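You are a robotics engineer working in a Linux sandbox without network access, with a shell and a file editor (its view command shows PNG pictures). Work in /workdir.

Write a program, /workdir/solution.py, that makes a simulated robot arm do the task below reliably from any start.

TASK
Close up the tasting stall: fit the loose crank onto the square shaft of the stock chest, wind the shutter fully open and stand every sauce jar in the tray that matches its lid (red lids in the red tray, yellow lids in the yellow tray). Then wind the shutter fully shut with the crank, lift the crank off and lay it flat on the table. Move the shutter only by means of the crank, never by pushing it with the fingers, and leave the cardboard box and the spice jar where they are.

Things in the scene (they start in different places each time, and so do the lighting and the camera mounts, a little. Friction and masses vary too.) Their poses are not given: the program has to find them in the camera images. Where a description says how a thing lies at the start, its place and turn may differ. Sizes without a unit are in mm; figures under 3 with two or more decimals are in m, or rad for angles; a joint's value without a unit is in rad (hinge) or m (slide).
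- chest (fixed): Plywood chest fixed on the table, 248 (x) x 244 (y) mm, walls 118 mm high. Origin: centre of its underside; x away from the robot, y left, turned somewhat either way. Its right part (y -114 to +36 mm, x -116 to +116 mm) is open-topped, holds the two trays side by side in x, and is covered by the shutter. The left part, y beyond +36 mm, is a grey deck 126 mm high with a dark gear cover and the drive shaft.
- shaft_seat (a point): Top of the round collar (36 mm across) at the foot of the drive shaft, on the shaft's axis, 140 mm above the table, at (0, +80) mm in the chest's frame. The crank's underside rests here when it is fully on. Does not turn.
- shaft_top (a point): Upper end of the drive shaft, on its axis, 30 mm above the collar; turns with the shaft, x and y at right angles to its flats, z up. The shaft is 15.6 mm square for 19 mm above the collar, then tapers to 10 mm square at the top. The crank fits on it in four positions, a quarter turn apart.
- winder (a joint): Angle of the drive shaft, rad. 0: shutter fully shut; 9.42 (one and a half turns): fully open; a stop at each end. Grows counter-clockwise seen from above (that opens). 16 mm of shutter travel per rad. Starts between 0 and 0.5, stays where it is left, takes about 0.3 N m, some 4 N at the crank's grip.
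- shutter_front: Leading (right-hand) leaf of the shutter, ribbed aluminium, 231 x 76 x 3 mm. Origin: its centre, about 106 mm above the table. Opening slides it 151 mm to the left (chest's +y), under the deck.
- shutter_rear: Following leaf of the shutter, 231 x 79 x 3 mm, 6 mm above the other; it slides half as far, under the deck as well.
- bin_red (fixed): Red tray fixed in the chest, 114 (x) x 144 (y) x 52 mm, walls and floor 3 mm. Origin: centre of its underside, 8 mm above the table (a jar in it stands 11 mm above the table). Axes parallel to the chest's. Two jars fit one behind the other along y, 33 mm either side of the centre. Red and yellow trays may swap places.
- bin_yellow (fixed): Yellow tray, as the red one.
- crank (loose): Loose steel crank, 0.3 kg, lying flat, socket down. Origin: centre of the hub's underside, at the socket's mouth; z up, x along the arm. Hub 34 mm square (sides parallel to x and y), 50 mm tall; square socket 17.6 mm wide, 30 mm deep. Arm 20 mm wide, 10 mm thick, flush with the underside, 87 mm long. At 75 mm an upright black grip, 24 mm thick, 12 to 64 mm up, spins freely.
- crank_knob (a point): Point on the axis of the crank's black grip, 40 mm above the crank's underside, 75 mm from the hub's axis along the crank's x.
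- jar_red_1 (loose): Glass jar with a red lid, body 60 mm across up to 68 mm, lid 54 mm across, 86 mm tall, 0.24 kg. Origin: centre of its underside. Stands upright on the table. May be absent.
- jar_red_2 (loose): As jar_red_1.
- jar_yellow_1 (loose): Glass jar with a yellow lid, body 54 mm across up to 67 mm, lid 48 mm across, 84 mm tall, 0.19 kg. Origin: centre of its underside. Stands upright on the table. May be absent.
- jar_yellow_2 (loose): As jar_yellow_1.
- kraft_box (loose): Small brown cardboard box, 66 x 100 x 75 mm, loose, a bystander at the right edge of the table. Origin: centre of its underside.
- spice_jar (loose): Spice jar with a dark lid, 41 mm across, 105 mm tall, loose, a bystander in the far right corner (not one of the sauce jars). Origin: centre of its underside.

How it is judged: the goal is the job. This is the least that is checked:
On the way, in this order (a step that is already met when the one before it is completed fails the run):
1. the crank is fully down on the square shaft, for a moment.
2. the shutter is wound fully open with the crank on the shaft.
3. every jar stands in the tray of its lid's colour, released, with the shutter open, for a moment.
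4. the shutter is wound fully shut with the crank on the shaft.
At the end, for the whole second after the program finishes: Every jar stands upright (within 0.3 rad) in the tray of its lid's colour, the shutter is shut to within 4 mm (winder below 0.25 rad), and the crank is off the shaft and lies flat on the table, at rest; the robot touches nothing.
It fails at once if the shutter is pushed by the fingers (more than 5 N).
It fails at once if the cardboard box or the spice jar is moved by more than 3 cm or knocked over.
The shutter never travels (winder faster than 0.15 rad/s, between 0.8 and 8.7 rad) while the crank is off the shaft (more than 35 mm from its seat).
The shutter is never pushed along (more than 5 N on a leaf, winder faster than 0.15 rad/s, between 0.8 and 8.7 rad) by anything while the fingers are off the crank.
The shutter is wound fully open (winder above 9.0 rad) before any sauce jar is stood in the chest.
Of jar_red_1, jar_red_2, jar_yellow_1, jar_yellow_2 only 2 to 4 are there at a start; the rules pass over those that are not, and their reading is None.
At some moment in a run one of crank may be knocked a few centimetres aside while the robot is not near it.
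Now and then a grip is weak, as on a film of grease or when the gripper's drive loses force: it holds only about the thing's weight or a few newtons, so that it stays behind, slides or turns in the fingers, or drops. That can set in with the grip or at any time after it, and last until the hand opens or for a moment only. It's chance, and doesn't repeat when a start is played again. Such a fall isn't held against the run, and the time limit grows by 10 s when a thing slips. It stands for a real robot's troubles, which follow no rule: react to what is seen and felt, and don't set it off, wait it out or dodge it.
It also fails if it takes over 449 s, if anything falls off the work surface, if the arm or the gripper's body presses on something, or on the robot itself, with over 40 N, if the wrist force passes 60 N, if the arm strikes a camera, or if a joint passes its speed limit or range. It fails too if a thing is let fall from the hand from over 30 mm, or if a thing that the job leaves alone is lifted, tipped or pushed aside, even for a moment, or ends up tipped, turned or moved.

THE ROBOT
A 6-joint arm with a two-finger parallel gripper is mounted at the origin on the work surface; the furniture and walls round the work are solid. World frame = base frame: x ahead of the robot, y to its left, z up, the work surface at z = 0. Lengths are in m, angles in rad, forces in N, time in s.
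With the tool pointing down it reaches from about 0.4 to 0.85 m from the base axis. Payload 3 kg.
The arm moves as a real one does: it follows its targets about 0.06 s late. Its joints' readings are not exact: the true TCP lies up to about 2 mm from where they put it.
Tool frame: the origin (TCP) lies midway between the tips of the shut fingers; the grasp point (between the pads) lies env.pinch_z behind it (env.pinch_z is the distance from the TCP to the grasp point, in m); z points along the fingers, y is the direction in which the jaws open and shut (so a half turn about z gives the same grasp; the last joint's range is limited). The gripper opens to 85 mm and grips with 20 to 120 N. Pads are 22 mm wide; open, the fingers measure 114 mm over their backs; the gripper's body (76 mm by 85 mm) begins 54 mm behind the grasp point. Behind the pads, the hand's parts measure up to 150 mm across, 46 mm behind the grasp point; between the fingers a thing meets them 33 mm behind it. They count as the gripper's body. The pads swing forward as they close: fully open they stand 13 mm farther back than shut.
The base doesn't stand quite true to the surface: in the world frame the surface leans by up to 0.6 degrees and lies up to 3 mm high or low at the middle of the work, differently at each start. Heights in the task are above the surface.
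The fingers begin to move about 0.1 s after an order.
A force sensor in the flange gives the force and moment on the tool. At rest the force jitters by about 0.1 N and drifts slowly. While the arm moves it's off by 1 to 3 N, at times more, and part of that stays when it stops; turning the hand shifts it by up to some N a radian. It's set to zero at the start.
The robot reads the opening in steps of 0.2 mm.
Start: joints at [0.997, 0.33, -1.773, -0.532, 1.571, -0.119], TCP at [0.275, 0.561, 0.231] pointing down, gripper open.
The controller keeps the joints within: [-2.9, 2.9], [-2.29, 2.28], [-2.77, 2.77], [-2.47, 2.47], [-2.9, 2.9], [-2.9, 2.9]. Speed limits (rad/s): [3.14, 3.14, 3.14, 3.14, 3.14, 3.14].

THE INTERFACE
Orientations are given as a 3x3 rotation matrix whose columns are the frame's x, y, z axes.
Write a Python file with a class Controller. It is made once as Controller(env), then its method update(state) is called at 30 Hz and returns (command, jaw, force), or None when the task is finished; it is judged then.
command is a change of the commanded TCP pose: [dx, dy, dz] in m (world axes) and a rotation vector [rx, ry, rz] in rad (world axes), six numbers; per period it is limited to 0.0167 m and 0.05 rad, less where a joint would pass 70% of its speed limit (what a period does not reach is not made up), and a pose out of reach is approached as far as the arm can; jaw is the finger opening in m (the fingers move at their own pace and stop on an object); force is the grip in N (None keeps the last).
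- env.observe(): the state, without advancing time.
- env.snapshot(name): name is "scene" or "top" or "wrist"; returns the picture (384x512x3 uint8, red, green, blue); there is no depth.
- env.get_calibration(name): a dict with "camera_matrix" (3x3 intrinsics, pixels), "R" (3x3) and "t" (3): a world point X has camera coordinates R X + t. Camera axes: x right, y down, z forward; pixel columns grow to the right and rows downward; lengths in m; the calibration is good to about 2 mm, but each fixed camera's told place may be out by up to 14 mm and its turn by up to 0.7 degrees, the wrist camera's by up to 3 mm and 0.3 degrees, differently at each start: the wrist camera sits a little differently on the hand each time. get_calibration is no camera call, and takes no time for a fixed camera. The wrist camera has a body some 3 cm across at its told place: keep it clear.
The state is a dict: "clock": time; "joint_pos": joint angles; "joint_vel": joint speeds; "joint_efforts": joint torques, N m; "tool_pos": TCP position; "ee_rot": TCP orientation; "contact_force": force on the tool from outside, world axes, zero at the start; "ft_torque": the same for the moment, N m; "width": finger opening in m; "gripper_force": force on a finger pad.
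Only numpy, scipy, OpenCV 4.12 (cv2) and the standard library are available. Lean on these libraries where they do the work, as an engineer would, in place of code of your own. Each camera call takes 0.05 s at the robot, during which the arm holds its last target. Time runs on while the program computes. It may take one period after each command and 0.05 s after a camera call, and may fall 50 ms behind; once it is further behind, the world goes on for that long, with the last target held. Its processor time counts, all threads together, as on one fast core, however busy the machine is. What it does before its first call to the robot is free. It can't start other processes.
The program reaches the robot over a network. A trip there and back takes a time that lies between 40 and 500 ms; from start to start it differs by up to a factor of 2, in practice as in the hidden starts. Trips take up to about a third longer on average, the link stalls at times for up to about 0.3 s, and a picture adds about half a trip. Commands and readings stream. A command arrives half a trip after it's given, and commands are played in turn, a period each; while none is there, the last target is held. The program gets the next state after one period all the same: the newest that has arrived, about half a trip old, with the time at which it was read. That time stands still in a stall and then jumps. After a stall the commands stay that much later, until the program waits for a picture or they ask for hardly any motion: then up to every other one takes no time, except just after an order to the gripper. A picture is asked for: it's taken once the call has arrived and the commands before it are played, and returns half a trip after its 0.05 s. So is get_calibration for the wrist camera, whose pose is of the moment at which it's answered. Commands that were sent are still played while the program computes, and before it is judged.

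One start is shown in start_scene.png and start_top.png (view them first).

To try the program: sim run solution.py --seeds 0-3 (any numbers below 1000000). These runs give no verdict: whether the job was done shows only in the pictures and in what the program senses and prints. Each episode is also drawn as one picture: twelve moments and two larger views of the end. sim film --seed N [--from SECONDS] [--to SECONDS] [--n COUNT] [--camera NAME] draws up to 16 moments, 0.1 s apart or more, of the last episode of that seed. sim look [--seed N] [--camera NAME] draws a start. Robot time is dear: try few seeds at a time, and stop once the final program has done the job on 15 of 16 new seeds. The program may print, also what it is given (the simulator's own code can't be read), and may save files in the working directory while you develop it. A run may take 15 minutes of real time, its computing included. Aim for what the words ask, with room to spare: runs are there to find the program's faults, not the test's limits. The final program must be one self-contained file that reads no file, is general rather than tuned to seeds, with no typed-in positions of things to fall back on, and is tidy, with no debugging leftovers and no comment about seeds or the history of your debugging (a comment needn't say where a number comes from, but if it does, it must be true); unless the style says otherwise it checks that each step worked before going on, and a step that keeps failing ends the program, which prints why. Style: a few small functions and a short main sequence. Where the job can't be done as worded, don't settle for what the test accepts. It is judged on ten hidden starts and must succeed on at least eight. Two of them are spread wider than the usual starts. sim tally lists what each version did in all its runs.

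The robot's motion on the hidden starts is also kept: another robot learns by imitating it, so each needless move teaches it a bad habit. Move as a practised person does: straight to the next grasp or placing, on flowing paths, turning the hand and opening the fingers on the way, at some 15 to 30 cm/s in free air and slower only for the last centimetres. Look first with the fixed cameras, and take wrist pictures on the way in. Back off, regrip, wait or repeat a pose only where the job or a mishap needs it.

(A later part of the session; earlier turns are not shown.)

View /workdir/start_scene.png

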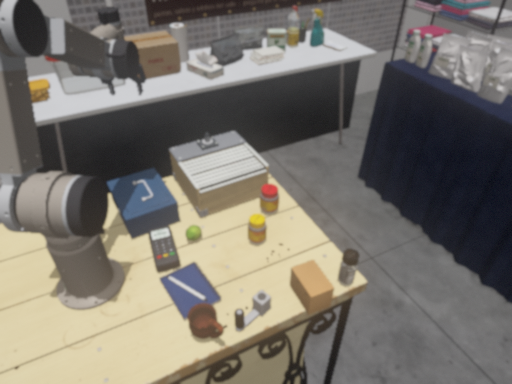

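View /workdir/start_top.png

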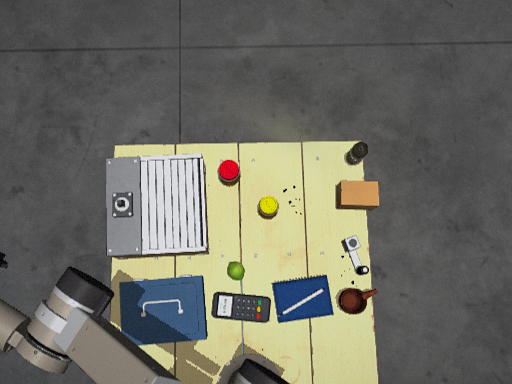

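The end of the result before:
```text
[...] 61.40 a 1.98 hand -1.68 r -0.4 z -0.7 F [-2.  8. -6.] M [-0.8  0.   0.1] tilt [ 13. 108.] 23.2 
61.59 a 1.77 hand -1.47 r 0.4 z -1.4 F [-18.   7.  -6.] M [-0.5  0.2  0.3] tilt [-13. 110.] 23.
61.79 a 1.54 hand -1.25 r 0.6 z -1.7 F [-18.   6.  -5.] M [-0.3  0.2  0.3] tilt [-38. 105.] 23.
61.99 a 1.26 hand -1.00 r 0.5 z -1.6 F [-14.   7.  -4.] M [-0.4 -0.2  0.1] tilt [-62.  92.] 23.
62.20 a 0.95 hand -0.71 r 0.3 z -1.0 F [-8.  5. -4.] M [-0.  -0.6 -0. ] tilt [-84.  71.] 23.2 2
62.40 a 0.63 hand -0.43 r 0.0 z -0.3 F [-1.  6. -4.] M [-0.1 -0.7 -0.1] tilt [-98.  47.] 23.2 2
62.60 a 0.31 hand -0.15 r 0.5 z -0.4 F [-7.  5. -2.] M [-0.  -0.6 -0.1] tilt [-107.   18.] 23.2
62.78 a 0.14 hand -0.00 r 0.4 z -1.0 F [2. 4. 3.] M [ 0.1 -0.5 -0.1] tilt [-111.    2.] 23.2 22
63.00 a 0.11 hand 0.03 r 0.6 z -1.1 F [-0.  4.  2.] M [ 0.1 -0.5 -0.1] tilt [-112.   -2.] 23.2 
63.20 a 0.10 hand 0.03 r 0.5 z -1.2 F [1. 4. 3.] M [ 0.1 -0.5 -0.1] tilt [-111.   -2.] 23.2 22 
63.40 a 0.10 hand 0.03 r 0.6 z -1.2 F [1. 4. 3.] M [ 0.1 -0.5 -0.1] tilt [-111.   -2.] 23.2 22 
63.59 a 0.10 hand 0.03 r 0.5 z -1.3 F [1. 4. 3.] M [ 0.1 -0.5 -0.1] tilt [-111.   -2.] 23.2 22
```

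```bash
cd /workdir; cat > dev/e4.py <<'E'
from ed import *
between('def find_seat','def measure_winder','''def find_seats(view, centre, half, step):
    """Likely places of the shaft's seat, from the look of the gear cover, collar and shaft, as (score, pose)."""
    x, y = grid(36, step)
    r = np.hypot(x, y)
    template = np.select([r < 9, r < 18, (abs(x) < 30) & (abs(y) < 24)], [0.0, 1.0, 0.0], 0.6)
    return peaks(match(view.plan(view.log, centre, half, step), template, r < 36), centre, step, 0.2, 15)


def find_chest(view):
    """Rough pose of the seat in the top view: it has the shutter's ribs beside it, which give the chest's yaw."""
    found = []
    for score, seat in find_seats(view, at(WORK_AREA, z=SEAT_HEIGHT), WORK_HALF, 0.002):
        ribs = view.plan(view.log, shifted(seat, y=-0.115, z=-0.03), 0.05, 0.001)
        dy, dx = np.gradient(cv2.GaussianBlur(ribs, None, 1.5))
        grain = -np.mean((dx + 1j * dy) ** 2 / (dx ** 2 + dy ** 2 + 1e-4))
        found.append((score * abs(grain), at(seat, yaw=np.angle(grain) / 2)))
    print("DBG chest", np.sort([f[0] for f in found])[:-3:-1])
    score, seat = max(found, key=lambda f: f[0], default=(0, None))
    if score < 0.08:
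        raise Mishap("the chest is not in sight")
    return seat


def measure_seat(view, rough):
    for _, guess in find_seats(view, rough, 0.07, 0.001)[:3]:
        seat, quality = fit_edges(view, view.grey, SEAT_EDGES, upright, guess, (6, 4, 3, 2))
        print("DBG seat", rough, seat, quality)
        if quality > 0.55 and abs(seat[2] - SEAT_HEIGHT) < 0.012:
            return seat
    raise Mishap("the shaft's seat cannot be made out")


''')
between('def find_cranks','def sagging','''def find_cranks(view, centre, heights, half, step):
    """Likely poses of the crank lying socket down at any of some heights, best first."""
    r = np.hypot(*grid(16, step))
    found = []
    for level in (at(centre, z=z) for z in heights):
        hubs = match(view.plan(view.log, shifted(level, z=HUB_HEIGHT), half, step), np.clip(r - 9.5, 0, 2), r < 16)
        caps = match(view.plan(view.log, shifted(level, z=CRANK_HEIGHT), half, step), np.clip(7 - r, 0, 2), r < 11)
        caps = peaks(caps, level, step, 0.4, 20)
        found += [(hub_score + cap_score - 20 * abs(apart(hub, cap) - CRANK_RADIUS), at(hub, yaw=bearing(hub, cap)))
                  for hub_score, hub in peaks(hubs, level, step, 0.35) for cap_score, cap in caps
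                  if abs(apart(hub, cap) - CRANK_RADIUS) < 0.008]
    return [pose for _, pose in sorted(found, key=lambda f: -f[0])]


def measure_crank(view, rough, heights):
    """Pose of the crank lying socket down near a rough place, or None."""
    for guess in find_cranks(view, rough, heights, 0.16, 0.001)[:4]:
        crank, quality = fit_edges(view, view.grey, CRANK_EDGES, upright, guess, (4, 3, 2))
        print("DBG crank", rough, crank, quality)
        if quality > 0.65 and abs(crank[2] - guess[2]) < 0.025:
            return crank
    return None


''')
between('def measure_seated_crank','def disc(','''def measure_seated_crank(view, seat, yaw):
    """Yaw and sag of the crank down on the shaft, or None if it is not seen there."""
    def fit(sag):
        R, origin = sagging(seat, yaw, sag)
        edges = CRANK_EDGES[view.project(CRANK_EDGES[:, 0] @ R.T + origin)[:, 1] < PALM_ROW]
        return fit_edges(view, view.grey, edges, lambda q: sagging(seat, *q), [yaw, sag], (8, 5, 4), slack=2.5)
    seen, quality = max(map(fit, (0.05, 0.12)), key=lambda result: result[1])
    print("DBG seated", seen - [yaw, 0], quality)
    return seen if quality > 0.6 and -0.04 < seen[1] < 0.2 else None


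def measure_slip(view, hand, in_hand):
    """How far the held crank has slipped, as (along the pads, upwards, tilt), or None if it cannot be seen."""
    def place(q):
        R = turn(hand[3], q[2]) @ turn(in_hand)
        return R, shifted(hand, q[0], 0, q[1] + HUB_HEIGHT - CRANK_GRASP)[:3] - R @ [0, 0, HUB_HEIGHT]
    edges = CRANK_EDGES if abs(in_hand) < 0.5 else HUB_DISC
    slip, quality = fit_edges(view, view.grey, edges, place, np.zeros(3), (8, 5, 3, 2), slack=1.2)
    print("DBG held", in_hand, slip, quality)
    return slip if quality > 0.6 else None


def lid_cover(view, colour, top, half, step):
    """How well a lid's disc is filled with its colour, over a plan at the lid's height."""
    lid = np.clip(LID_RADIUS[colour] / MM + 2 - np.hypot(*grid(30, step)), 0, 3)
    return cv2.filter2D(view.plan(view.coloured(colour), top, half, step), -1, lid / lid.sum())


def find_jars(view, seat):
    """The jars that stand on the table in the top view, as (colour, rough foot)."""
    jars = []
    for colour, height in JAR_HEIGHT.items():
        top = at(WORK_AREA, z=height)
        for _, lid in peaks(lid_cover(view, colour, top, WORK_HALF, 0.002), top, 0.002, 0.7, None):
            if not over_chest(seat, lid) and all(apart(lid, other) > 0.04 for _, other in jars):
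                jars.append((colour, at(lid, z=0)))
    return jars


def measure_jars(view, colour, centre, half):
    """Feet of the upright jars of a colour that stand at the height of centre in a wrist view, nearest first."""
    radius, top, step = LID_RADIUS[colour] / MM, shifted(centre, z=JAR_HEIGHT[colour]), 0.001
    red, green, blue = cv2.split(view.rgb)
    image = 100 * np.log(np.maximum(red - (green if colour == "red" else blue) / 2, 0) + 60)
    r = np.hypot(*grid(radius + 4, step))
    score = match(view.plan(image / 100, top, half, step), np.float32(r < radius), abs(r - radius) < 3)
    jars = []
    for _, guess in peaks(score * (lid_cover(view, colour, top, half, step) > 0.6), top, step, 0.2, 4):
        q, quality = fit_edges(view, image, circle((0, 0, 0), radius, True, 48),
                               lambda q: (q[2] * np.eye(3), np.r_[q[:2], top[2]]), [*guess[:2], 1], (4, 3, 2))
        foot = np.r_[q[:2], centre[2], 0]
        print("DBG jar", colour, centre, q, round(quality, 2), round(float(_), 2))
        if quality > 0.45 and abs(q[2] - 1) < 0.07 and all(apart(foot, other) > 0.04 for other in jars):
            jars.append(foot)
    return sorted(jars, key=lambda foot: apart(foot, centre))


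''')
edit(("def tray_centre(seat, side):\n    \"\"\"Middle of the floor of the far (side +1) or near (side -1) tray.\"\"\"\n    return shifted(seat, 0.058 * side, -0.119, TRAY_FLOOR - SEAT_HEIGHT)\n",
'''def find_free_place(view, vacated, tops, near):
    """The nearest patch of bare table with room for the crank and the hand; vacated places count as bare."""
    step = 0.004
    wood = view.coloured("wood", 0.14) - view.coloured("wood", 0.6)
    bare = np.uint8(view.plan(wood, WORK_AREA, WORK_HALF, step) > 0.5)
    points = cells(np.ones_like(bare), WORK_AREA, step)
    bare.flat[KDTree(np.array(vacated)[:, :2]).query(points[:, :2])[0] < 0.055] = 1
    bare = cv2.morphologyEx(bare, cv2.MORPH_CLOSE, np.ones((5, 5)))
    room = cv2.distanceTransform(bare, cv2.DIST_L2, 5).ravel() * step
    points, room = points[room > 0.05], room[room > 0.05]
    room = np.minimum(room, KDTree(tops[:, :2]).query(points[:, :2])[0])
    if not np.any(room > 0.07):
        raise Failure("there is no room for the crank on the table")
    return np.r_[points[np.argmax(np.minimum(room, 0.115) - 0.05 * apart(points, near[:3]))], 0]
'''),
("def arm_joints",'''def bearing(a, b):
    return np.arctan2(b[1] - a[1], b[0] - a[0])


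def tray_centre(seat, side):
    """Middle of the floor of the far (side +1) or near (side -1) tray, or of both (side 0)."""
    return shifted(seat, 0.058 * side, -0.119, TRAY_FLOOR - SEAT_HEIGHT)


def over_chest(seat, pose, margin=0.0):
    return np.all(abs(local(seat, pose)[:2] - [0, -0.08]) < 0.124 + margin)


def chest_tops(seat):
    """Points on the chest's walls and deck."""
    x, y = grid(124, 0.004)
    return cells((abs(x) > 110) | (y < -110) | (y > 34), shifted(seat, y=-0.08, z=DECK_HEIGHT - SEAT_HEIGHT), 0.004)


def arm_joints'''),
("from scipy.spatial.transform","from scipy.spatial import KDTree\nfrom scipy.spatial.transform"),
("reaches=(5, 3, 2)):","reaches, slack=0.8):"),("abs(fit.fun) < 0.8","abs(fit.fun) < slack"),("that the image confirms.","that the image confirms to within slack pixels."),
("CRANK_RADIUS, CRANK_HEIGHT, HUB_WIDTH, KNOB_WIDTH = 0.075, 0.065, 0.034, 0.024","CRANK_RADIUS, CRANK_LENGTH, CRANK_HEIGHT = 0.075, 0.087, 0.065\nHUB_HEIGHT, HUB_WIDTH, KNOB_WIDTH = 0.050, 0.034, 0.024"),
('{"red": 0.027, "yellow": 0.024}','{"red": 0.0255, "yellow": 0.0227}          # of the flat top'),('"kraft": (18, 38)}','"kraft": (18, 38), "wood": (36, 76)}\nPALM_ROW = 318                                           # wrist pictures show only the hand below this row'),
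("FRICTION_LAG = 0.0045 ","FRICTION_LAG = 0.0048 "),("0.3, 0.22","0.3, 0.26"),("TRIES = 4","TRIES = 5"),
)
between('    def wrist_view','    def viewpoint','''    def wrist_view(self, rest=0.4):
        """Let the arm come to rest, then take a wrist picture."""
        yield from self.wait(rest)
        image = self.env.snapshot("wrist")
        self.state = self.env.observe()
        hand, tcp = self.state["ee_rot"], self.state["tool_pos"]
        return View(image, self.K, self.camera_turn @ hand.T, tcp + hand @ self.camera_place)

    def read_pose(self):
        hand = self.state["ee_rot"]
        return np.r_[self.state["tool_pos"], np.arctan2(hand[1, 0], hand[0, 0])]

''')
edit(('self.pose = np.r_[self.state["tool_pos"], np.arctan2(hand[1, 0], hand[0, 0])]','self.pose = self.home = self.read_pose()'))
between('    def pushed','class Controller','''    def guarded(self, *legs, limit=15, rounding=0.55):
        """A move that backs off if the hand, or what it holds, comes down on something."""
        start = self.state["contact_force"][2]
        if (yield from self.move(*legs, rounding=rounding,
                                 until=lambda: self.lost() or self.state["contact_force"][2] > start + limit)):
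            yield from self.check_hold()
            yield from self.move((at(self.pose, z=self.state["tool_pos"][2] + 0.003), NEAR), rounding=0.1)
            raise Mishap("the hand met something on its way")

    def rise(self, height):
        """The first leg of a move: straight up to a height, if the hand is not there yet."""
        return at(self.pose, z=max(self.pose[2], height)), FAST

    def lost(self):
        return self.jaw == 0 and self.state["width"] < self.held_width - 0.005

    def check_hold(self):
        """If the fingers have shut on nothing, note where, brake and report it."""
        if self.lost():
            self.lost_at = self.read_pose()
            yield from self.follow(self.pose + np.outer(np.cumsum([0.8, 0.6, 0.4, 0.2]), self.last_step))
            raise Mishap(f"the {self.held_name} slipped from the fingers")

    def grip(self, name, width, force):
        """Shut the fingers on a thing of a known width."""
        def firm():
            return abs(self.state["width"] - width) < 0.005 and self.state["gripper_force"] > force / 2
        self.jaw, self.force, self.held_name, self.held_width, self.lost_at = 0.0, force, name, width, None
        yield from self.wait(1.8, lambda: firm() or self.lost())
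        print("DBG grip", name, self.state["clock"], self.state["width"], round(self.state["gripper_force"]))
        if not firm():
            raise Mishap(f"the fingers have no firm hold of the {name}")

    def release(self, opening):
        width = self.state["width"]
        self.jaw = opening
        yield from self.wait(1.8, lambda: self.state["width"] > min(width + 0.002, opening - 0.002))


# ---------------------------------------------------------------- the job

def persist(step, *arguments):
    """Do a step; after a mishap the step starts afresh from what is known then."""
    for _ in range(TRIES):
        try:
            return (yield from step(*arguments))
        except Mishap as mishap:
            reason = str(mishap)
            print(f"Mishap: {reason}.")
    raise Failure(f"{step.__name__} failed {TRIES} times; the last time {reason}")


class Job:
    """What is known of the stall, and the steps of closing it."""

    def __init__(self, robot):
        self.robot = robot
        self.seated = False        # the crank was last known to be down on the shaft
        self.crank_sure = False    # nothing has gone wrong since self.crank was set
        self.stowed, self.sides = [], None
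        self.top_error = np.zeros(4)
        self.table_slope = np.zeros(2)

    def run(self):
        self.robot.calibrate_wrist_camera()
        yield from persist(self.survey)
        yield from persist(self.wind_shutter, FULLY_OPEN)
        yield from persist(self.stow_jars)
        yield from persist(self.wind_shutter, 0.0)
        yield from persist(self.put_crank_away)

    # Looking

    def survey(self):
        """Find everything from above, then measure the shaft on the way to the crank."""
        self.top = self.robot.top_view()
        self.seat = find_chest(self.top)
        self.jars = find_jars(self.top, self.seat)
        cranks = find_cranks(self.top, WORK_AREA, [0], WORK_HALF, 0.002)
        if not (cranks and self.jars):
            raise Mishap("the crank and the jars are not in sight")
        self.crank, self.bystanders = cranks[0], find_bystanders(self.top)
        self.stock = Counter(colour for colour, _ in self.jars)
        self.crank_patch = [self.crank, shifted(self.crank, CRANK_RADIUS)]
        self.jar_patches = [jar for _, jar in self.jars]
        rough = self.seat
        yield from persist(self.inspect_shaft)
        self.correct(self.seat - rough)

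    def inspect_shaft(self):
        robot = self.robot
        yaw = np.clip((robot.pose[3] + self.crank_grasp()[3]) / 2, -0.6, 1.2)
        yield from robot.move((robot.viewpoint(at(self.seat, z=0.21, yaw=yaw)), FAST))
        view = yield from robot.wrist_view()
        self.seat = measure_seat(view, self.seat)
        self.winder = measure_winder(view, self.seat)
        print("DBG winder", self.winder)

    def correct(self, error):
        """Shift what the top camera saw by an error that the wrist camera has shown up."""
        error = at(error, z=0, yaw=0)
        self.top_error, self.crank = self.top_error + error, self.crank + error
        self.jars = [(colour, jar + error) for colour, jar in self.jars]

    def top_view(self):
        view = self.robot.top_view()
        view.eye = view.eye + self.top_error[:3]
        return view

    def on_table(self, pose):
        return at(pose, z=self.seat[2] - SEAT_HEIGHT + self.table_slope @ (pose - self.seat)[:2])

    def tops(self, jars):
        """Points on top of the bystanders, the chest and some jars."""
        lids = [disc(jar, 0.029, jar[2] + JAR_HEIGHT[colour]) for colour, jar in jars]
        return np.concatenate([self.bystanders + self.top_error[:3], chest_tops(self.seat), *lids])

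    def locate_crank(self):
        """Measure the crank with the wrist camera; if it is not where it was thought to be, look from above."""
        robot = self.robot
        yield from robot.release(CRANK_OPENING)
        heights = [0, 0.11, SEAT_HEIGHT, 0.165] if over_chest(self.seat, self.crank, 0.04) else [0]
        over = shifted(self.crank, 0 if self.seated else CRANK_RADIUS / 2)
        yaw = robot.pose[3] if apart(robot.pose, self.crank) < 0.1 else self.crank_grasp()[3]
        look = robot.viewpoint(at(over, z=0.17 + 0.75 * heights[-1], yaw=yaw), 0.015)
        height = 0.23 if over_chest(self.seat, robot.pose) and robot.pose[2] < 0.2 else 0.14
        yield from robot.move(robot.rise(height), (look, FAST))
        view = yield from robot.wrist_view()
        crank = measure_crank(view, self.crank, heights)
        if crank is None:
            yield from robot.move(robot.rise(0.25), (at(robot.home, z=0.25), FAST))
            cranks = find_cranks(self.top_view(), WORK_AREA, [0, DECK_HEIGHT], WORK_HALF, 0.002)
            self.crank = next((c for c in cranks if over_chest(self.seat, c) == (c[2] > 0)), self.crank)
            raise Mishap("the crank is not lying flat where it was expected")
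        self.seated = apart(crank, self.seat) < 0.015 and measure_seated_crank(view, self.seat, crank[3]) is not None
        if self.seated:
            self.winder += wrap(crank[3] - self.on_shaft(self.fit, self.winder)[3])
            crank = self.on_shaft(self.fit, self.winder)
        elif crank[2] < 0.012 and not self.table_slope.any():
            run = (crank - self.seat)[:2]
            self.table_slope = run / (run @ run) * (crank[2] - self.seat[2] + SEAT_HEIGHT)
            if apart(crank, self.crank) < 0.012:
                self.correct(crank - self.crank)
        self.crank = crank

    # The crank

    def on_shaft(self, fit, winder):
        """The crank's pose, fully down in one of its four fits, at an angle of the winder."""
        return shifted(self.seat, yaw=fit + winder)

    def crank_grasp(self):
        """Where to take the loose crank's hub: astride its arm, or across it if things stand in the way."""
        grasps = [unwound(shifted(self.crank, z=CRANK_GRASP, yaw=k * QUARTER)) for k in range(4)]
        options = [(pose, abs(pose[3] - self.robot.pose[3]) / 2 + abs(wrist_angle(pose)) / 2 + 2 * (k % 2))
                   for k, pose in enumerate(grasps)]
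        return best_grasp(options, CRANK_OPENING, self.tops(self.jars))

    def pick_crank(self):
        grasp = self.crank_grasp()
        print("DBG clearance", clearance(grasp, CRANK_OPENING, self.tops(self.jars)))
        yield from self.robot.guarded((shifted(grasp, z=0.1), FAST), (shifted(grasp, z=0.015), NEAR), (grasp, 2 * SLOW))
        yield from self.robot.grip("crank", HUB_WIDTH, CRANK_FORCE)
        self.in_hand, self.hold = wrap(self.crank[3] - grasp[3]), np.array([0, 0, CRANK_GRASP])

    def holding(self, crank):
        """The hand's pose that has the held crank at a pose."""
        return unwound(shifted(shifted(crank, yaw=-self.in_hand), *self.hold))

    def carry_crank(self, goal):
        """Lift the crank, take it over a hand pose, and tell whether it still sits true in the fingers."""
        robot = self.robot
        away = (shifted(robot.pose, z=0.025), 2 * SLOW if self.seated else NEAR)
        self.seated = False
        yield from robot.guarded(away, robot.rise(0.22), (at(goal, z=0.25 if over_chest(self.seat, goal) else 0.2), FAST))
        view = yield from robot.wrist_view(0.1)
        yield from robot.check_hold()
        slip = measure_slip(view, shifted(robot.read_pose(), *[0, 0, CRANK_GRASP] - self.hold), self.in_hand)
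        return slip is not None and np.all(abs(slip) < [0.0035, 0.004, 0.1])

    def lay_crank(self, crank, true):
        """Lower the crank onto the table. One that has slipped is rolled flat about the end of its arm."""
        robot = self.robot
        self.crank, down = crank, shifted(self.holding(crank), z=0.001)
        if true:
            yield from robot.guarded((shifted(down, z=0.02), 0.2), (down, 1.5 * SLOW), limit=25)
        else:
            robot.force = LIGHT_FORCE
            lever = np.array([-CRANK_LENGTH, 0, 0.037])
            arc = [down + np.r_[turn(crank[3], a) @ lever - turn(crank[3]) @ lever, 0] for a in np.linspace(1.1, 0.05, 8)]
            yield from robot.guarded((at(arc[0], z=robot.pose[2]), FAST), (shifted(arc[0], z=0.03), NEAR),
                                     *[(pose, SLOW) for pose in arc], limit=25)
        yield from robot.release(CRANK_OPENING)

    def free_place(self):
        """A pose for the held crank on bare table, which needs no turn of the hand."""
        vacated = self.crank_patch + ([] if self.jars else self.jar_patches)
        middle = self.top_error + find_free_place(self.top, vacated, self.tops(self.jars) - self.top_error[:3], self.seat)
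        yaw = arm_joints(middle)[0] + np.clip(wrist_angle(at(middle, yaw=self.robot.pose[3])), -2.4, 2.4)
        return self.on_table(shifted(at(middle, yaw=yaw + self.in_hand), -CRANK_RADIUS / 2))

    def fit_crank(self):
        """Put the held crank on the shaft, in a fit that keeps it off the trays when the shutter is open."""
        def effort(fit):
            hand = self.holding(self.on_shaft(fit, self.winder))
            return abs(hand[3] - robot.pose[3]) + wrist_angle(hand) ** 4 / 12 + 1.5 * abs(np.cos(fit))
        robot = self.robot
        self.fit = min((0, -QUARTER, np.pi), key=effort)
        self.crank = self.on_shaft(self.fit, self.winder)
        down = self.holding(self.crank)
        if not (yield from self.carry_crank(down)):
            yield from self.lay_crank(self.free_place(), False)
            raise Mishap("the crank turned in the fingers")
        yield from robot.guarded((shifted(down, z=SHAFT_LENGTH + 0.014), NEAR), (down, SLOW), limit=20, rounding=0.4)
        yield from robot.release(CRANK_OPENING)
        self.seated = True

    def grip_on_shaft(self, radius, name, width, force):
        """Grip the seated crank at a radius, see how far it sags, and bring it level just clear of the collar."""
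        robot = self.robot
        poses = [unwound(shifted(self.crank, radius + 0.004, z=CRANK_GRASP - radius / 20, yaw=a)) for a in (0, np.pi)]
        hand = min(poses, key=lambda pose: abs(pose[3] - robot.pose[3]) + abs(wrist_angle(pose)) / 2)
        if robot.pose[2] < hand[2] + 0.02 and abs(local(hand, robot.pose)[1]) < 0.006 and abs(hand[3] - robot.pose[3]) < 0.3:
            yield from robot.move((hand, NEAR))
        else:
            clear = self.seat[2] + CRANK_HEIGHT + 0.025
            yield from robot.guarded(robot.rise(clear), (at(hand, z=clear), FAST), (hand, NEAR))
        yield from robot.grip(name, width, force)
        seen = measure_seated_crank((yield from robot.wrist_view(0)), self.seat, self.crank[3])
        if seen is None:
            raise Mishap("the crank is not down on the shaft")
        R, origin = sagging(self.seat, *seen)
        self.crank = at(self.seat, yaw=seen[0])
        level = at(shifted(self.crank, *(hand[:3] - origin) @ R + [0, 0, 0.001]), yaw=hand[3])
        self.in_hand, self.hold = wrap(seen[0] - hand[3]), -local(level, shifted(self.crank, radius)) * [1, 0, 1]
        for share in smoothed([0, PERIOD], [0, 1], 0.4):
            robot.pitch = -share * seen[1] * np.cos(self.in_hand)
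            yield robot.step_to(hand + share * (level - hand))

    def resume_with_crank(self):
        """Look for the crank, unless the step before left it in a known pose."""
        if not self.crank_sure:
            if self.robot.lost_at is not None and not self.seated:
                self.crank = at(self.robot.lost_at, z=0, yaw=self.robot.lost_at[3] + self.in_hand)
            self.robot.lost_at = None
            yield from self.locate_crank()
        self.crank_sure = False

    def put_crank_away(self):
        yield from self.resume_with_crank()
        if self.crank[2] > 0.02:
            if self.seated:
                yield from self.grip_on_shaft(0, "crank", HUB_WIDTH, CRANK_FORCE)
            else:
                yield from self.pick_crank()
            place = self.free_place()
            true = yield from self.carry_crank(self.holding(place))
            yield from self.lay_crank(place, true)
            yield from self.robot.move(self.robot.rise(0.13))
            if measure_crank((yield from self.robot.wrist_view(0.2)), place, [0]) is None:
                raise Mishap("the crank is not seen lying flat on the table")

    # The shutter

    def swing(self, end, rate, rounding, yaw=None):
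        """Hand poses that take the crank round to an angle, while the hand turns towards a yaw.

        The joints stay slow enough for their drives to keep the hand true to the circle.
        """
        angles = np.linspace(self.crank[3], end, 40)
        joints = [arm_joints(shifted(at(self.seat, yaw=a), CRANK_RADIUS, z=CRANK_GRASP)) for a in angles]
        limit = 0.8 * CATCH_UP_SPEED
        spans = np.maximum(np.max(abs(np.diff(joints, axis=0)), axis=1) / limit, abs(np.diff(angles)) / rate)
        times = np.r_[0, np.cumsum(spans + 1e-6)]
        first = wrist_angle(self.robot.pose)
        last = (self.robot.pose[3] if yaw is None else yaw) - joints[-1][0]
        wrists = first + np.clip((last - first) / times[-1], -limit, limit) * times
        for angle, wrist in zip(smoothed(times, angles, rounding), smoothed(times, wrists, rounding)):
            self.crank = at(self.seat, yaw=angle)
            knob = shifted(self.crank, CRANK_RADIUS)
            yield shifted(at(knob, yaw=wrist + arm_joints(knob)[0]), *self.hold)

    def wind_to_stop(self, goal, yaw):
        """Turn the crank by its grip until the winder's stop is felt, then ease it back to the middle of its play."""
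        robot = self.robot
        way = 1 if goal else -1
        start = free = robot.state["contact_force"]
        end = self.on_shaft(self.fit, goal)[3]

        def at_stop():
            return way * (free - robot.state["contact_force"]) @ turn(end + way * STOP_TURN)[:, 1] > 6

        def halt():
            nonlocal free
            behind = wrap(bearing(self.seat, robot.state["tool_pos"]) - self.crank[3])
            self.winder = self.crank[3] + behind - self.on_shaft(self.fit, way * PLAY)[3]
            if way * (goal - self.winder) > 0:
                free = robot.state["contact_force"]
            return robot.lost() or at_stop() or np.linalg.norm(robot.state["contact_force"] - start) > 42

        if not (yield from robot.follow(self.swing(end + way * STOP_TURN, WIND_RATE, 0.7, yaw), halt)):
            yield from robot.follow(self.swing(end + 2 * way * STOP_TURN, 0.1, 0.1), halt)
        print("DBG stop", at_stop(), way * (self.crank[3] - end), way * (self.winder - goal) + PLAY, robot.state["clock"])
        yield from robot.check_hold()
        if not at_stop():
            raise Mishap("the crank did not run freely to the winder's stop")
        yield from robot.follow(self.swing(end, 1.0, 0.25))
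        self.winder = goal

    def wind_shutter(self, goal):
        """Wind the shutter to one of its ends, first fitting the crank if it is not on the shaft."""
        robot = self.robot
        yield from self.resume_with_crank()
        if not self.seated:
            yield from self.pick_crank()
            yield from self.fit_crank()
        yield from self.grip_on_shaft(CRANK_RADIUS, "crank's grip", KNOB_WIDTH, LIGHT_FORCE)
        next_grasps = [-QUARTER] if goal else [self.fit, self.fit + np.pi]
        yaws = [unwound(shifted(self.seat, yaw=a))[3] for a in next_grasps]
        yield from self.wind_to_stop(goal, min(yaws, key=lambda yaw: abs(yaw - robot.pose[3])))
        yield from robot.release(CRANK_OPENING)
        self.crank_sure = True

    # The jars

    def jar_grasp(self, colour, jar):
        above = shifted(jar, z=JAR_HEIGHT[colour] - JAR_GRASP)
        options = [(at(above, yaw=self.seat[3] - QUARTER + a), abs(a)) for a in np.arange(-6, 15) * 0.15]
        return best_grasp(options, JAR_OPENING[colour], self.tops(self.jars[1:] + self.stowed))

    def slot(self, colour):
        """Where the next jar of a colour is to stand: towards the chest's middle, to keep the hand off the wall."""
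        tray = tray_centre(self.seat, self.sides[colour])
        taken = [local(tray, jar)[1] for other, jar in self.stowed if other == colour]
        along = -0.033 * np.sign(taken[0]) if taken else 0.033 * (self.stock[colour] > 1)
        return shifted(tray, -0.012 * self.sides[colour], along, self.on_table(tray)[2] + TRAY_FLOOR - tray[2], -QUARTER)

    def pick_jar(self, colour, rough):
        robot = self.robot
        look = robot.viewpoint(at(self.jar_grasp(colour, rough), z=0.22 if over_chest(self.seat, rough) else 0.165), 0.03)
        up = robot.rise(max(look[2], min(robot.pose[2] + 0.07, 0.24)) if over_chest(self.seat, robot.pose) else 0.14)
        robot.jaw = max(robot.jaw, JAR_OPENING[colour] - 0.004)
        yield from robot.move(up, (at((robot.pose + look) / 2, z=max(up[0][2], look[2])), FAST), (look, FAST))
        robot.jaw = JAR_OPENING[colour]
        floor = shifted(self.on_table(rough), z=TRAY_FLOOR * over_chest(self.seat, rough))
        seen = measure_jars((yield from robot.wrist_view()), colour, floor, 0.07)
        if not seen or apart(seen[0], rough) > 0.04:
            raise Mishap(f"the {colour} jar is not standing where it was expected")
        grasp = self.jar_grasp(colour, floor) + at(seen[0] - floor, yaw=0)
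        yield from robot.guarded((shifted(grasp, z=0.055), FAST), (shifted(grasp, z=0.015), NEAR), (grasp, 1.5 * SLOW))
        yield from robot.grip("jar", 2 * LID_RADIUS[colour], LIGHT_FORCE)

    def place_jar(self, colour):
        robot = self.robot
        slot = self.slot(colour)
        down = shifted(slot, z=JAR_HEIGHT[colour] - JAR_GRASP + 0.001)
        clear = down[2] + 0.15
        yield from robot.guarded((shifted(robot.pose, z=0.015), NEAR), robot.rise(clear), (at(down, z=clear), FAST),
                                 (shifted(down, z=0.018), NEAR), (down, SLOW), limit=20)
        yield from robot.release(JAR_OPENING[colour] - 0.004)
        self.stowed.append((colour, slot))

    def take_stock(self):
        """See which jars stand in their trays, and find any others again."""
        robot = self.robot
        middle = tray_centre(self.seat, 0)
        look = robot.viewpoint(at(middle, z=0.235, yaw=self.seat[3] - QUARTER), 0.025)
        yield from robot.move(robot.rise(0.17), (look, FAST))
        view = yield from robot.wrist_view()
        self.sides = self.sides or find_tray_sides(view, self.seat)
        self.stowed, self.jars = [], []
        for colour, count in self.stock.items():
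            seen = measure_jars(view, colour, middle, 0.13)
            places = [local(middle, jar) * self.sides[colour] for jar in seen]
            complete = sum(x > 0 for x, _, _ in places) >= count
            for jar, (x, y, _) in zip(seen, places):
                (self.stowed if x > 0 and (complete or abs(y) > 0.029) else self.jars).append((colour, jar))
        if self.missing():
            self.jars += find_jars(self.top_view(), self.seat)
        if self.missing() and not self.jars:
            raise Mishap(f"a {' and a '.join(self.missing())} jar cannot be seen standing anywhere")

    def missing(self):
        return self.stock - Counter(colour for colour, _ in self.stowed + self.jars)

    def stow_jars(self):
        robot = self.robot
        if not self.jars:
            yield from self.take_stock()
        self.jars.sort(key=lambda jar: (not over_chest(self.seat, jar[1]), apart(jar[1], self.seat)))
        try:
            while self.jars:
                colour, rough = self.jars[0]
                yield from self.pick_jar(colour, rough)
                yield from self.place_jar(colour)
                self.jars.pop(0)
        except Mishap:
            stayed_behind = robot.jaw == 0 and apart(robot.read_pose(), rough) < 0.02
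            self.jars = self.jars if stayed_behind else []
            yield from robot.release(JAR_OPENING[colour] - 0.004)
            raise
        yield from self.take_stock()
        if self.jars:
            raise Mishap("a jar is not in its tray")


''')
edit(("        grasp = self.jar_grasp(colour, floor) +","        self.sides = self.sides or find_tray_sides(self.top_view(), self.seat)\n        grasp = self.jar_grasp(colour, floor) +"),
("import cv2\n","from collections import Counter\n\nimport cv2\n"),
("self.jaw, self.force, self.held_width = 0.085, 40.0, None","self.jaw, self.force = 0.085, LIGHT_FORCE\n        self.held_name = self.held_width = self.lost_at = self.last_step = None"),
("        self.pose, self.target, self.facing = pose,","        self.last_step, self.pose, self.target, self.facing = pose - self.pose, pose,"),
("JAR_HEIGHT = {",'JAR_OPENING = {"red": 0.068, "yellow": 0.062}\nJAR_HEIGHT = {'),
("CRANK_GRASP, CRANK_OPENING =","STOP_TURN = 0.28                                         # turn beyond an end that leans on the stop, play included\nCRANK_GRASP, CRANK_OPENING ="),
("WORK_AREA, WORK_HALF =","LIGHT_FORCE, CRANK_FORCE = 20.0, 25.0       # N; light enough for a jammed thing to slide in the fingers\nWORK_AREA, WORK_HALF ="),("0.27, 0.12, 0.035","0.27, 0.15, 0.035"))
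E
cd dev; python3 e4.py; cd ..; dev/x "
o=[]
for v in tops():
    s=find_chest(v);J=find_jars(v,s);c=find_cranks(v,WORK_AREA,[0],WORK_HALF,.002)[0];t=time.process_time()
    f=find_free_place(v,[c,shifted(c,.075)]+[j for _,j in J],np.r_[find_bystanders(v),chest_tops(s)],s);t=time.process_time()-t
    m=v.rgb.copy();P=lambda p:tuple(v.project(p[None,:3])[0].astype(int))
    try: cv2.circle(m,P(find_free_place(v,[c,shifted(c,.075)],np.concatenate([find_bystanders(v),chest_tops(s)]+[disc(j,.03,.08) for _,j in J]),s)),26,(0,160,0))
    except Failure: print('NOROOM')
    cv2.line(m,P(s),P(shifted(s,.1)),(255,0,255));cv2.line(m,P(shifted(c,z=.05)),P(shifted(c,.075,z=.05)),(255,0,255));cv2.circle(m,P(f),26,(0,0,255))
    for _,j in J: cv2.circle(m,P(at(j,z=.085)),3,(0,0,255),-1)
    o.append(m[115:325,95:395])
print(t);sheet(o[4:],6)" | sed 's/DBG chest//' | tr '\n' ' '; bash dev/run.sh 2-5
```

View /workdir/dev/m.png

```text
 [0.2437 0.1092]  [0.2042 0.0964]  [0.25   0.1584]  [0.238  0.1552]  [0.2612 0.0992]  [0.1723 0.0788]  [0.2277 0.1823]  [0.2372 0.0906]  [0.2454 0.0993]  [0.2604 0.09  ]  [0.2238 0.0666]  [0.2379 0.0421]  [0.291  0.0692]  [0.2596 0.117 ]  [0.239  0.1021]  [0.2364 0.0996]  [0.2529 0.1013]  [0.2605 0.1124]  [0.2478 0.0765]  [0.2777 0.0986]  [0.2365 0.0908]  [0.2428 0.0962]  [0.2718 0.1815]  [0.2613 0.0688]  [0.2386 0.0765]  [0.2412 0.0971]  [0.2164 0.0708]  [0.2615 0.1537]  [0.2376 0.1001]  [0.2486 0.1597]  [0.2788 0.1676]  [0.2429 0.1042]  [0.2386 0.0863]  [0.2403 0.0869]  [0.2461 0.0951]  [0.213  0.1799]  [0.2412 0.0933]  [0.2302 0.1314]  [0.2546 0.1457]  [0.245  0.1682]  [0.2648 0.1245]  [0.2615 0.1502]  [0.2278 0.138 ]  [0.236  0.1543]  [0.2194 0.0958]  [0.1801 0.1042]  [0.2197 0.103 ]  [0.2434 0.1185]  [0.2215 0.079 ]  [0.2495 0.1919]  [0.198  0.1497]  [0.202  0.0534] 0.08427670399999698 seed 2: ran (80.67 s, 0.08 s of it while the program computed)
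  peaks (forces smoothed over 0.04 s; joint_speed as a share of its limit): {'wrist_N': 30.74, 'joint_speed': 0.51}
  printed:
    DBG pad [-0.0022  0.0005 -0.0001] 0.9791666666666666
    DBG chest [0.1737 0.0787]
    LOG 6691
    DBG seat [ 0.532   0.276   0.14   -0.1301] [ 0.5171  0.2726  0.1395 -0.1257] 1.0
    DBG winder 0.34000000000000064
    DBG crank [ 0.3631 -0.2354  0.      0.5224] [ 0.3695 -0.2334 -0.0037  0.5105] 1.0
    DBG clearance 0.03771170923419573
    DBG grip crank 9.4917 0.03354 26
    DBG held 4.440892098500626e-16 [-0.0014 -0.0005  0.0117] 0.9464285714285714
    DBG grip crank's grip 17.6167 0.023392 22
    DBG seated [-0.0167  0.1101] 1.0
    DBG stop True 0.3066662952432697 0.24731349476565023 27.05
    DBG jar yellow [ 0.5175 -0.0114 -0.0021  0.    ] [ 0.5141 -0.0106  1.0135] 1.0 0.84
    DBG trays 0.99909765 -0.9481721
    DBG grip jar 33.4333 0.045752 20
    DBG jar red [ 0.6075 -0.0114 -0.002   0.    ] [ 0.6047 -0.0115  1.01  ] 1.0 0.84
    DBG grip jar 41.8917 0.0516 20
    DBG jar yellow [ 0.5255 -0.1274 -0.0028  0.    ] [ 0.5243 -0.1264  1.0022] 1.0 0.78
    DBG grip jar 50.2083 0.045752 20
    DBG jar red [ 0.5022  0.1545  0.0105 -0.1257] [0.5467 0.15   1.0189] 0.81 0.71
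    DBG jar red [ 0.5022  0.1545  0.0105 -0.1257] [0.5582 0.1059 0.9497] 0.19 0.25
    DBG jar red [ 0.5022  0.1545  0.0105 -0.1257] [0.5032 0.114  0.961 ] 0.25 0.25
    DBG jar red [ 0.5022  0.1545  0.0105 -0.1257] [0.5579 0.1152 1.0049] 0.23 0.23
    DBG jar yellow [ 0.5022  0.1545  0.0105 -0.1257] [0.4602 0.1943 1.0298] 1.0 0.8
    DBG jar yellow [ 0.5022  0.1545  0.0105 -0.1257] [0.4535 0.1293 1.0011] 0.62 0.45
    DBG jar yellow [ 0.5022  0.1545  0.0105 -0.1257] [0.4368 0.1433 0.9664] 0.23 0.28
    DBG jar yellow [ 0.5022  0.1545  0.0105 -0.1257] [0.4377 0.1285 1.0704] 0.25 0.28
    DBG grip crank's grip 59.5417 0.02322 24
    DBG seated [-0.0013  0.1481] 0.7678571428571429
    DBG stop True 0.29333314762163426 0.22942059077214 68.9667
    DBG grip crank 71.5417 0.03354 30
    DBG seated [-0.0082  0.0813] 1.0
    DBG held -0.008157879046660543 [-0.0001  0.0011  0.0135] 1.0
    DBG crank [ 0.4183 -0.0364 -0.0025 -0.1339] [ 0.4176 -0.0376 -0.0018 -0.1407] 1.0
    The stall is closed up.
seed 3: ran (67.64 s, 0.15 s of it while the program computed)
  peaks (forces smoothed over 0.04 s; joint_speed as a share of its limit): {'wrist_N': 32.71, 'joint_speed': 0.43}
  printed:
    DBG pad [ 0.0001  0.0002 -0.0015] 1.0
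    DBG chest [0.2354 0.0915]
    LOG 62315
    DBG seat [0.452  0.284  0.14   0.0291] [0.4512 0.2958 0.1363 0.0224] 0.9861111111111112
    DBG winder 0.2800000000000006
    DBG crank [ 0.4872 -0.1002  0.      2.6547] [ 0.4859 -0.0974 -0.0036  2.6432] 0.9821428571428571
    DBG clearance 0.000466946207949355
    DBG grip crank 8.1 0.033712 26
    DBG held -3.141592653589793 [ 0.0001 -0.0002 -0.0012] 1.0
    DBG grip crank's grip 15.3083 0.023392 22
    DBG seated [-0.004   0.1325] 0.9285714285714286
    DBG stop True 0.28000000000000114 0.23664278633387548 24.05
    DBG jar red [ 0.5699 -0.0634 -0.0036  0.    ] [ 0.574  -0.0656  1.0053] 1.0 0.59
    DBG trays 1.0 -1.0
    DBG grip jar 29.9083 0.051772 20
    DBG jar yellow [ 0.5719 -0.1914 -0.0036  0.    ] [ 0.5755 -0.1946  1.0093] 1.0 0.6
    DBG grip jar 38.4 0.045752 21
    DBG jar red [0.4538 0.1768 0.0073 0.0224] [0.4988 0.1794 0.9798] 0.58 0.41
    DBG jar red [0.4538 0.1768 0.0073 0.0224] [0.5192 0.1443 0.9554] 0.29 0.28
    DBG jar red [0.4538 0.1768 0.0073 0.0224] [0.5167 0.2004 1.0159] 0.25 0.27
    DBG jar red [0.4538 0.1768 0.0073 0.0224] [0.5164 0.2149 1.0064] 0.27 0.24
    DBG jar yellow [0.4538 0.1768 0.0073 0.0224] [0.4098 0.176  0.98  ] 0.52 0.44
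    DBG jar yellow [0.4538 0.1768 0.0073 0.0224] [0.3919 0.2178 0.9108] 0.25 0.22
    DBG jar yellow [0.4538 0.1768 0.0073 0.0224] [0.3958 0.1964 1.2285] 0.27 0.22
    DBG jar yellow [0.4538 0.1768 0.0073 0.0224] [0.4311 0.2165 1.0088] 0.23 0.2
    DBG grip crank's grip 47.8333 0.023392 22
    DBG seated [0.0032 0.0828] 1.0
    DBG stop True 0.28000000000000025 0.20033455432347747 56.75
    DBG grip crank 59.1417 0.033712 29
    DBG seated [-0.0804  0.0638] 1.0
    DBG held 3.0611953794187086 [0.0002 0.0007 0.0171] 1.0
    DBG crank [ 0.4874 -0.0276 -0.0036  3.0836] [ 0.4877 -0.0272 -0.0039  3.1297] 0.9642857142857143
    The stall is closed up.
seed 4: ran (83.03 s, 0.14 s of it while the program computed)
  peaks (forces smoothed over 0.04 s; joint_speed as a share of its limit): {'wrist_N': 40.37, 'joint_speed': 0.57}
  printed:
    DBG pad [0.0007 0.0001 0.0022] 0.9791666666666666
    DBG chest [0.2623 0.0988]
    LOG 791821
    DBG seat [ 0.468   0.272   0.14   -0.1496] [ 0.4759  0.2713  0.1415 -0.1256] 0.925
    DBG winder 0.38000000000000067
    DBG crank [ 0.3299 -0.2927  0.      0.8419] [ 0.3356 -0.2968  0.0033  0.8165] 1.0
    DBG clearance 0.06278255233564707
    DBG grip crank 9.9167 0.03354 17
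    DBG held 0.0 [-0.0017 -0.0005  0.038 ] 1.0
    DBG grip crank's grip 18.2417 0.02322 22
    DBG seated [-0.003   0.1379] 1.0
    DBG stop True 0.31333286905408464 0.26527575663734504 27.45
    DBG jar red [ 0.4956 -0.0388  0.0024  0.    ] [ 0.4973 -0.0354  1.0049] 0.79 0.67
    DBG trays 1.0 -0.9745504
    DBG grip jar 34.0667 0.051428 21
    DBG jar yellow [ 0.4496 -0.1368  0.0027  0.    ] [ 0.45   -0.1367  1.0036] 0.85 0.73
    DBG grip jar 42.6333 0.045752 22
    DBG jar yellow [ 0.5556 -0.1648  0.0027  0.    ] [ 0.5591 -0.1636  0.9984] 0.83 0.72
    DBG grip jar 51.9083 0.04558 21
    DBG jar red [ 0.461   0.1532  0.0125 -0.1256] [0.5063 0.1491 0.9836] 0.58 0.42
    DBG jar red [ 0.461   0.1532  0.0125 -0.1256] [0.5186 0.1123 0.9912] 0.23 0.29
    DBG jar red [ 0.461   0.1532  0.0125 -0.1256] [0.4639 0.112  0.987 ] 0.27 0.25
    DBG jar red [ 0.461   0.1532  0.0125 -0.1256] [0.5227 0.1678 1.0161] 0.17 0.24
    DBG jar yellow [ 0.461   0.1532  0.0125 -0.1256] [0.4138 0.128  0.9861] 0.69 0.52
    DBG jar yellow [ 0.461   0.1532  0.0125 -0.1256] [0.4206 0.1926 1.0198] 0.79 0.51
    DBG jar yellow [ 0.461   0.1532  0.0125 -0.1256] [0.3999 0.1881 0.9946] 0.21 0.31
    DBG jar yellow [ 0.461   0.1532  0.0125 -0.1256] [0.3918 0.1245 0.9709] 0.23 0.28
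    DBG grip crank's grip 61.5917 0.02322 23
    DBG seated [-0.0017  0.1031] 1.0
    DBG stop True 0.29999972143245157 0.21661653506245748 70.9417
    DBG grip crank 73.5917 0.03354 29
    DBG seated [0.0037 0.1482] 1.0
    DBG held 0.003655389880398374 [-0.0001  0.0004 -0.0057] 1.0
    DBG crank [ 0.4244 -0.0442  0.0025 -0.122 ] [ 0.4252 -0.0448  0.0033 -0.1258] 1.0
    The stall is closed up.
seed 5: ran (67.03 s)
  peaks (forces smoothed over 0.04 s; joint_speed as a share of its limit): {'wrist_N': 32.14, 'joint_speed': 0.42}
  printed:
    DBG pad [0.0023 0.0008 0.001 ] 0.9791666666666666
    DBG chest [0.2375 0.1224]
    LOG 30985
    DBG seat [ 0.484   0.294   0.14   -0.0869] [ 0.481   0.2979  0.1403 -0.0693] 0.8888888888888888
    DBG winder 0.48000000000000076
    DBG crank [ 0.449  -0.0601  0.     -0.747 ] [ 0.4539 -0.0618 -0.002  -0.7188] 0.9464285714285714
    DBG clearance 0.01928231379688614
    DBG grip crank 7.6833 0.033712 26
    DBG held 0.0 [ 0.0015  0.0007 -0.0439] 0.6964285714285714
    DBG grip crank's grip 14.6833 0.023392 21
    DBG seated [0.0026 0.0596] 1.0
    DBG stop True 0.2833332869054086 0.23608569838349902 23.325
    DBG jar red [ 0.5559 -0.0198 -0.0017  0.    ] [ 0.5598 -0.0177  1.0021] 0.98 0.84
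    DBG trays -1.0 0.96299833
    DBG grip jar 28.8667 0.0516 20
    DBG jar red [ 0.6059 -0.2878 -0.0033  0.    ] [ 0.6133 -0.2898  0.997 ] 1.0 0.84
    DBG jar red [ 0.6059 -0.2878 -0.0033  0.    ] [ 0.6185 -0.3024  0.9897] 0.19 0.22
    DBG grip jar 38.1917 0.0516 20
    DBG jar red [ 0.4727  0.1792  0.0113 -0.0693] [0.4302 0.2159 1.0227] 0.79 0.67
    DBG jar red [ 0.4727  0.1792  0.0113 -0.0693] [0.425  0.1524 1.0135] 0.69 0.63
    DBG jar red [ 0.4727  0.1792  0.0113 -0.0693] [0.4116 0.1638 1.0298] 0.25 0.24
    DBG jar red [ 0.4727  0.1792  0.0113 -0.0693] [0.446  0.1577 0.9925] 0.17 0.2
    DBG grip crank's grip 47.0667 0.023392 18
    DBG seated [0.0048 0.0785] 0.8392857142857143
    DBG stop True 0.2966664345270429 0.21125561450078745 56.2667
    DBG grip crank 58.7417 0.03354 17
    DBG seated [0.0043 0.1174] 1.0
    DBG held 0.004349455522488999 [0.0006 0.0006 0.0192] 0.9821428571428571
    DBG crank [ 0.4804  0.0156 -0.0015 -1.6357] [ 0.4812  0.0146 -0.0009 -1.6287] 1.0
    The stall is closed up.
seed 2 drawn, picture: /workdir/pics/film_25_2.png
seed 3 drawn, picture: /workdir/pics/film_25_3.png
seed 4 drawn, picture: /workdir/pics/film_25_4.png
seed 5 drawn, picture: /workdir/pics/film_25_5.png
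4 run
```

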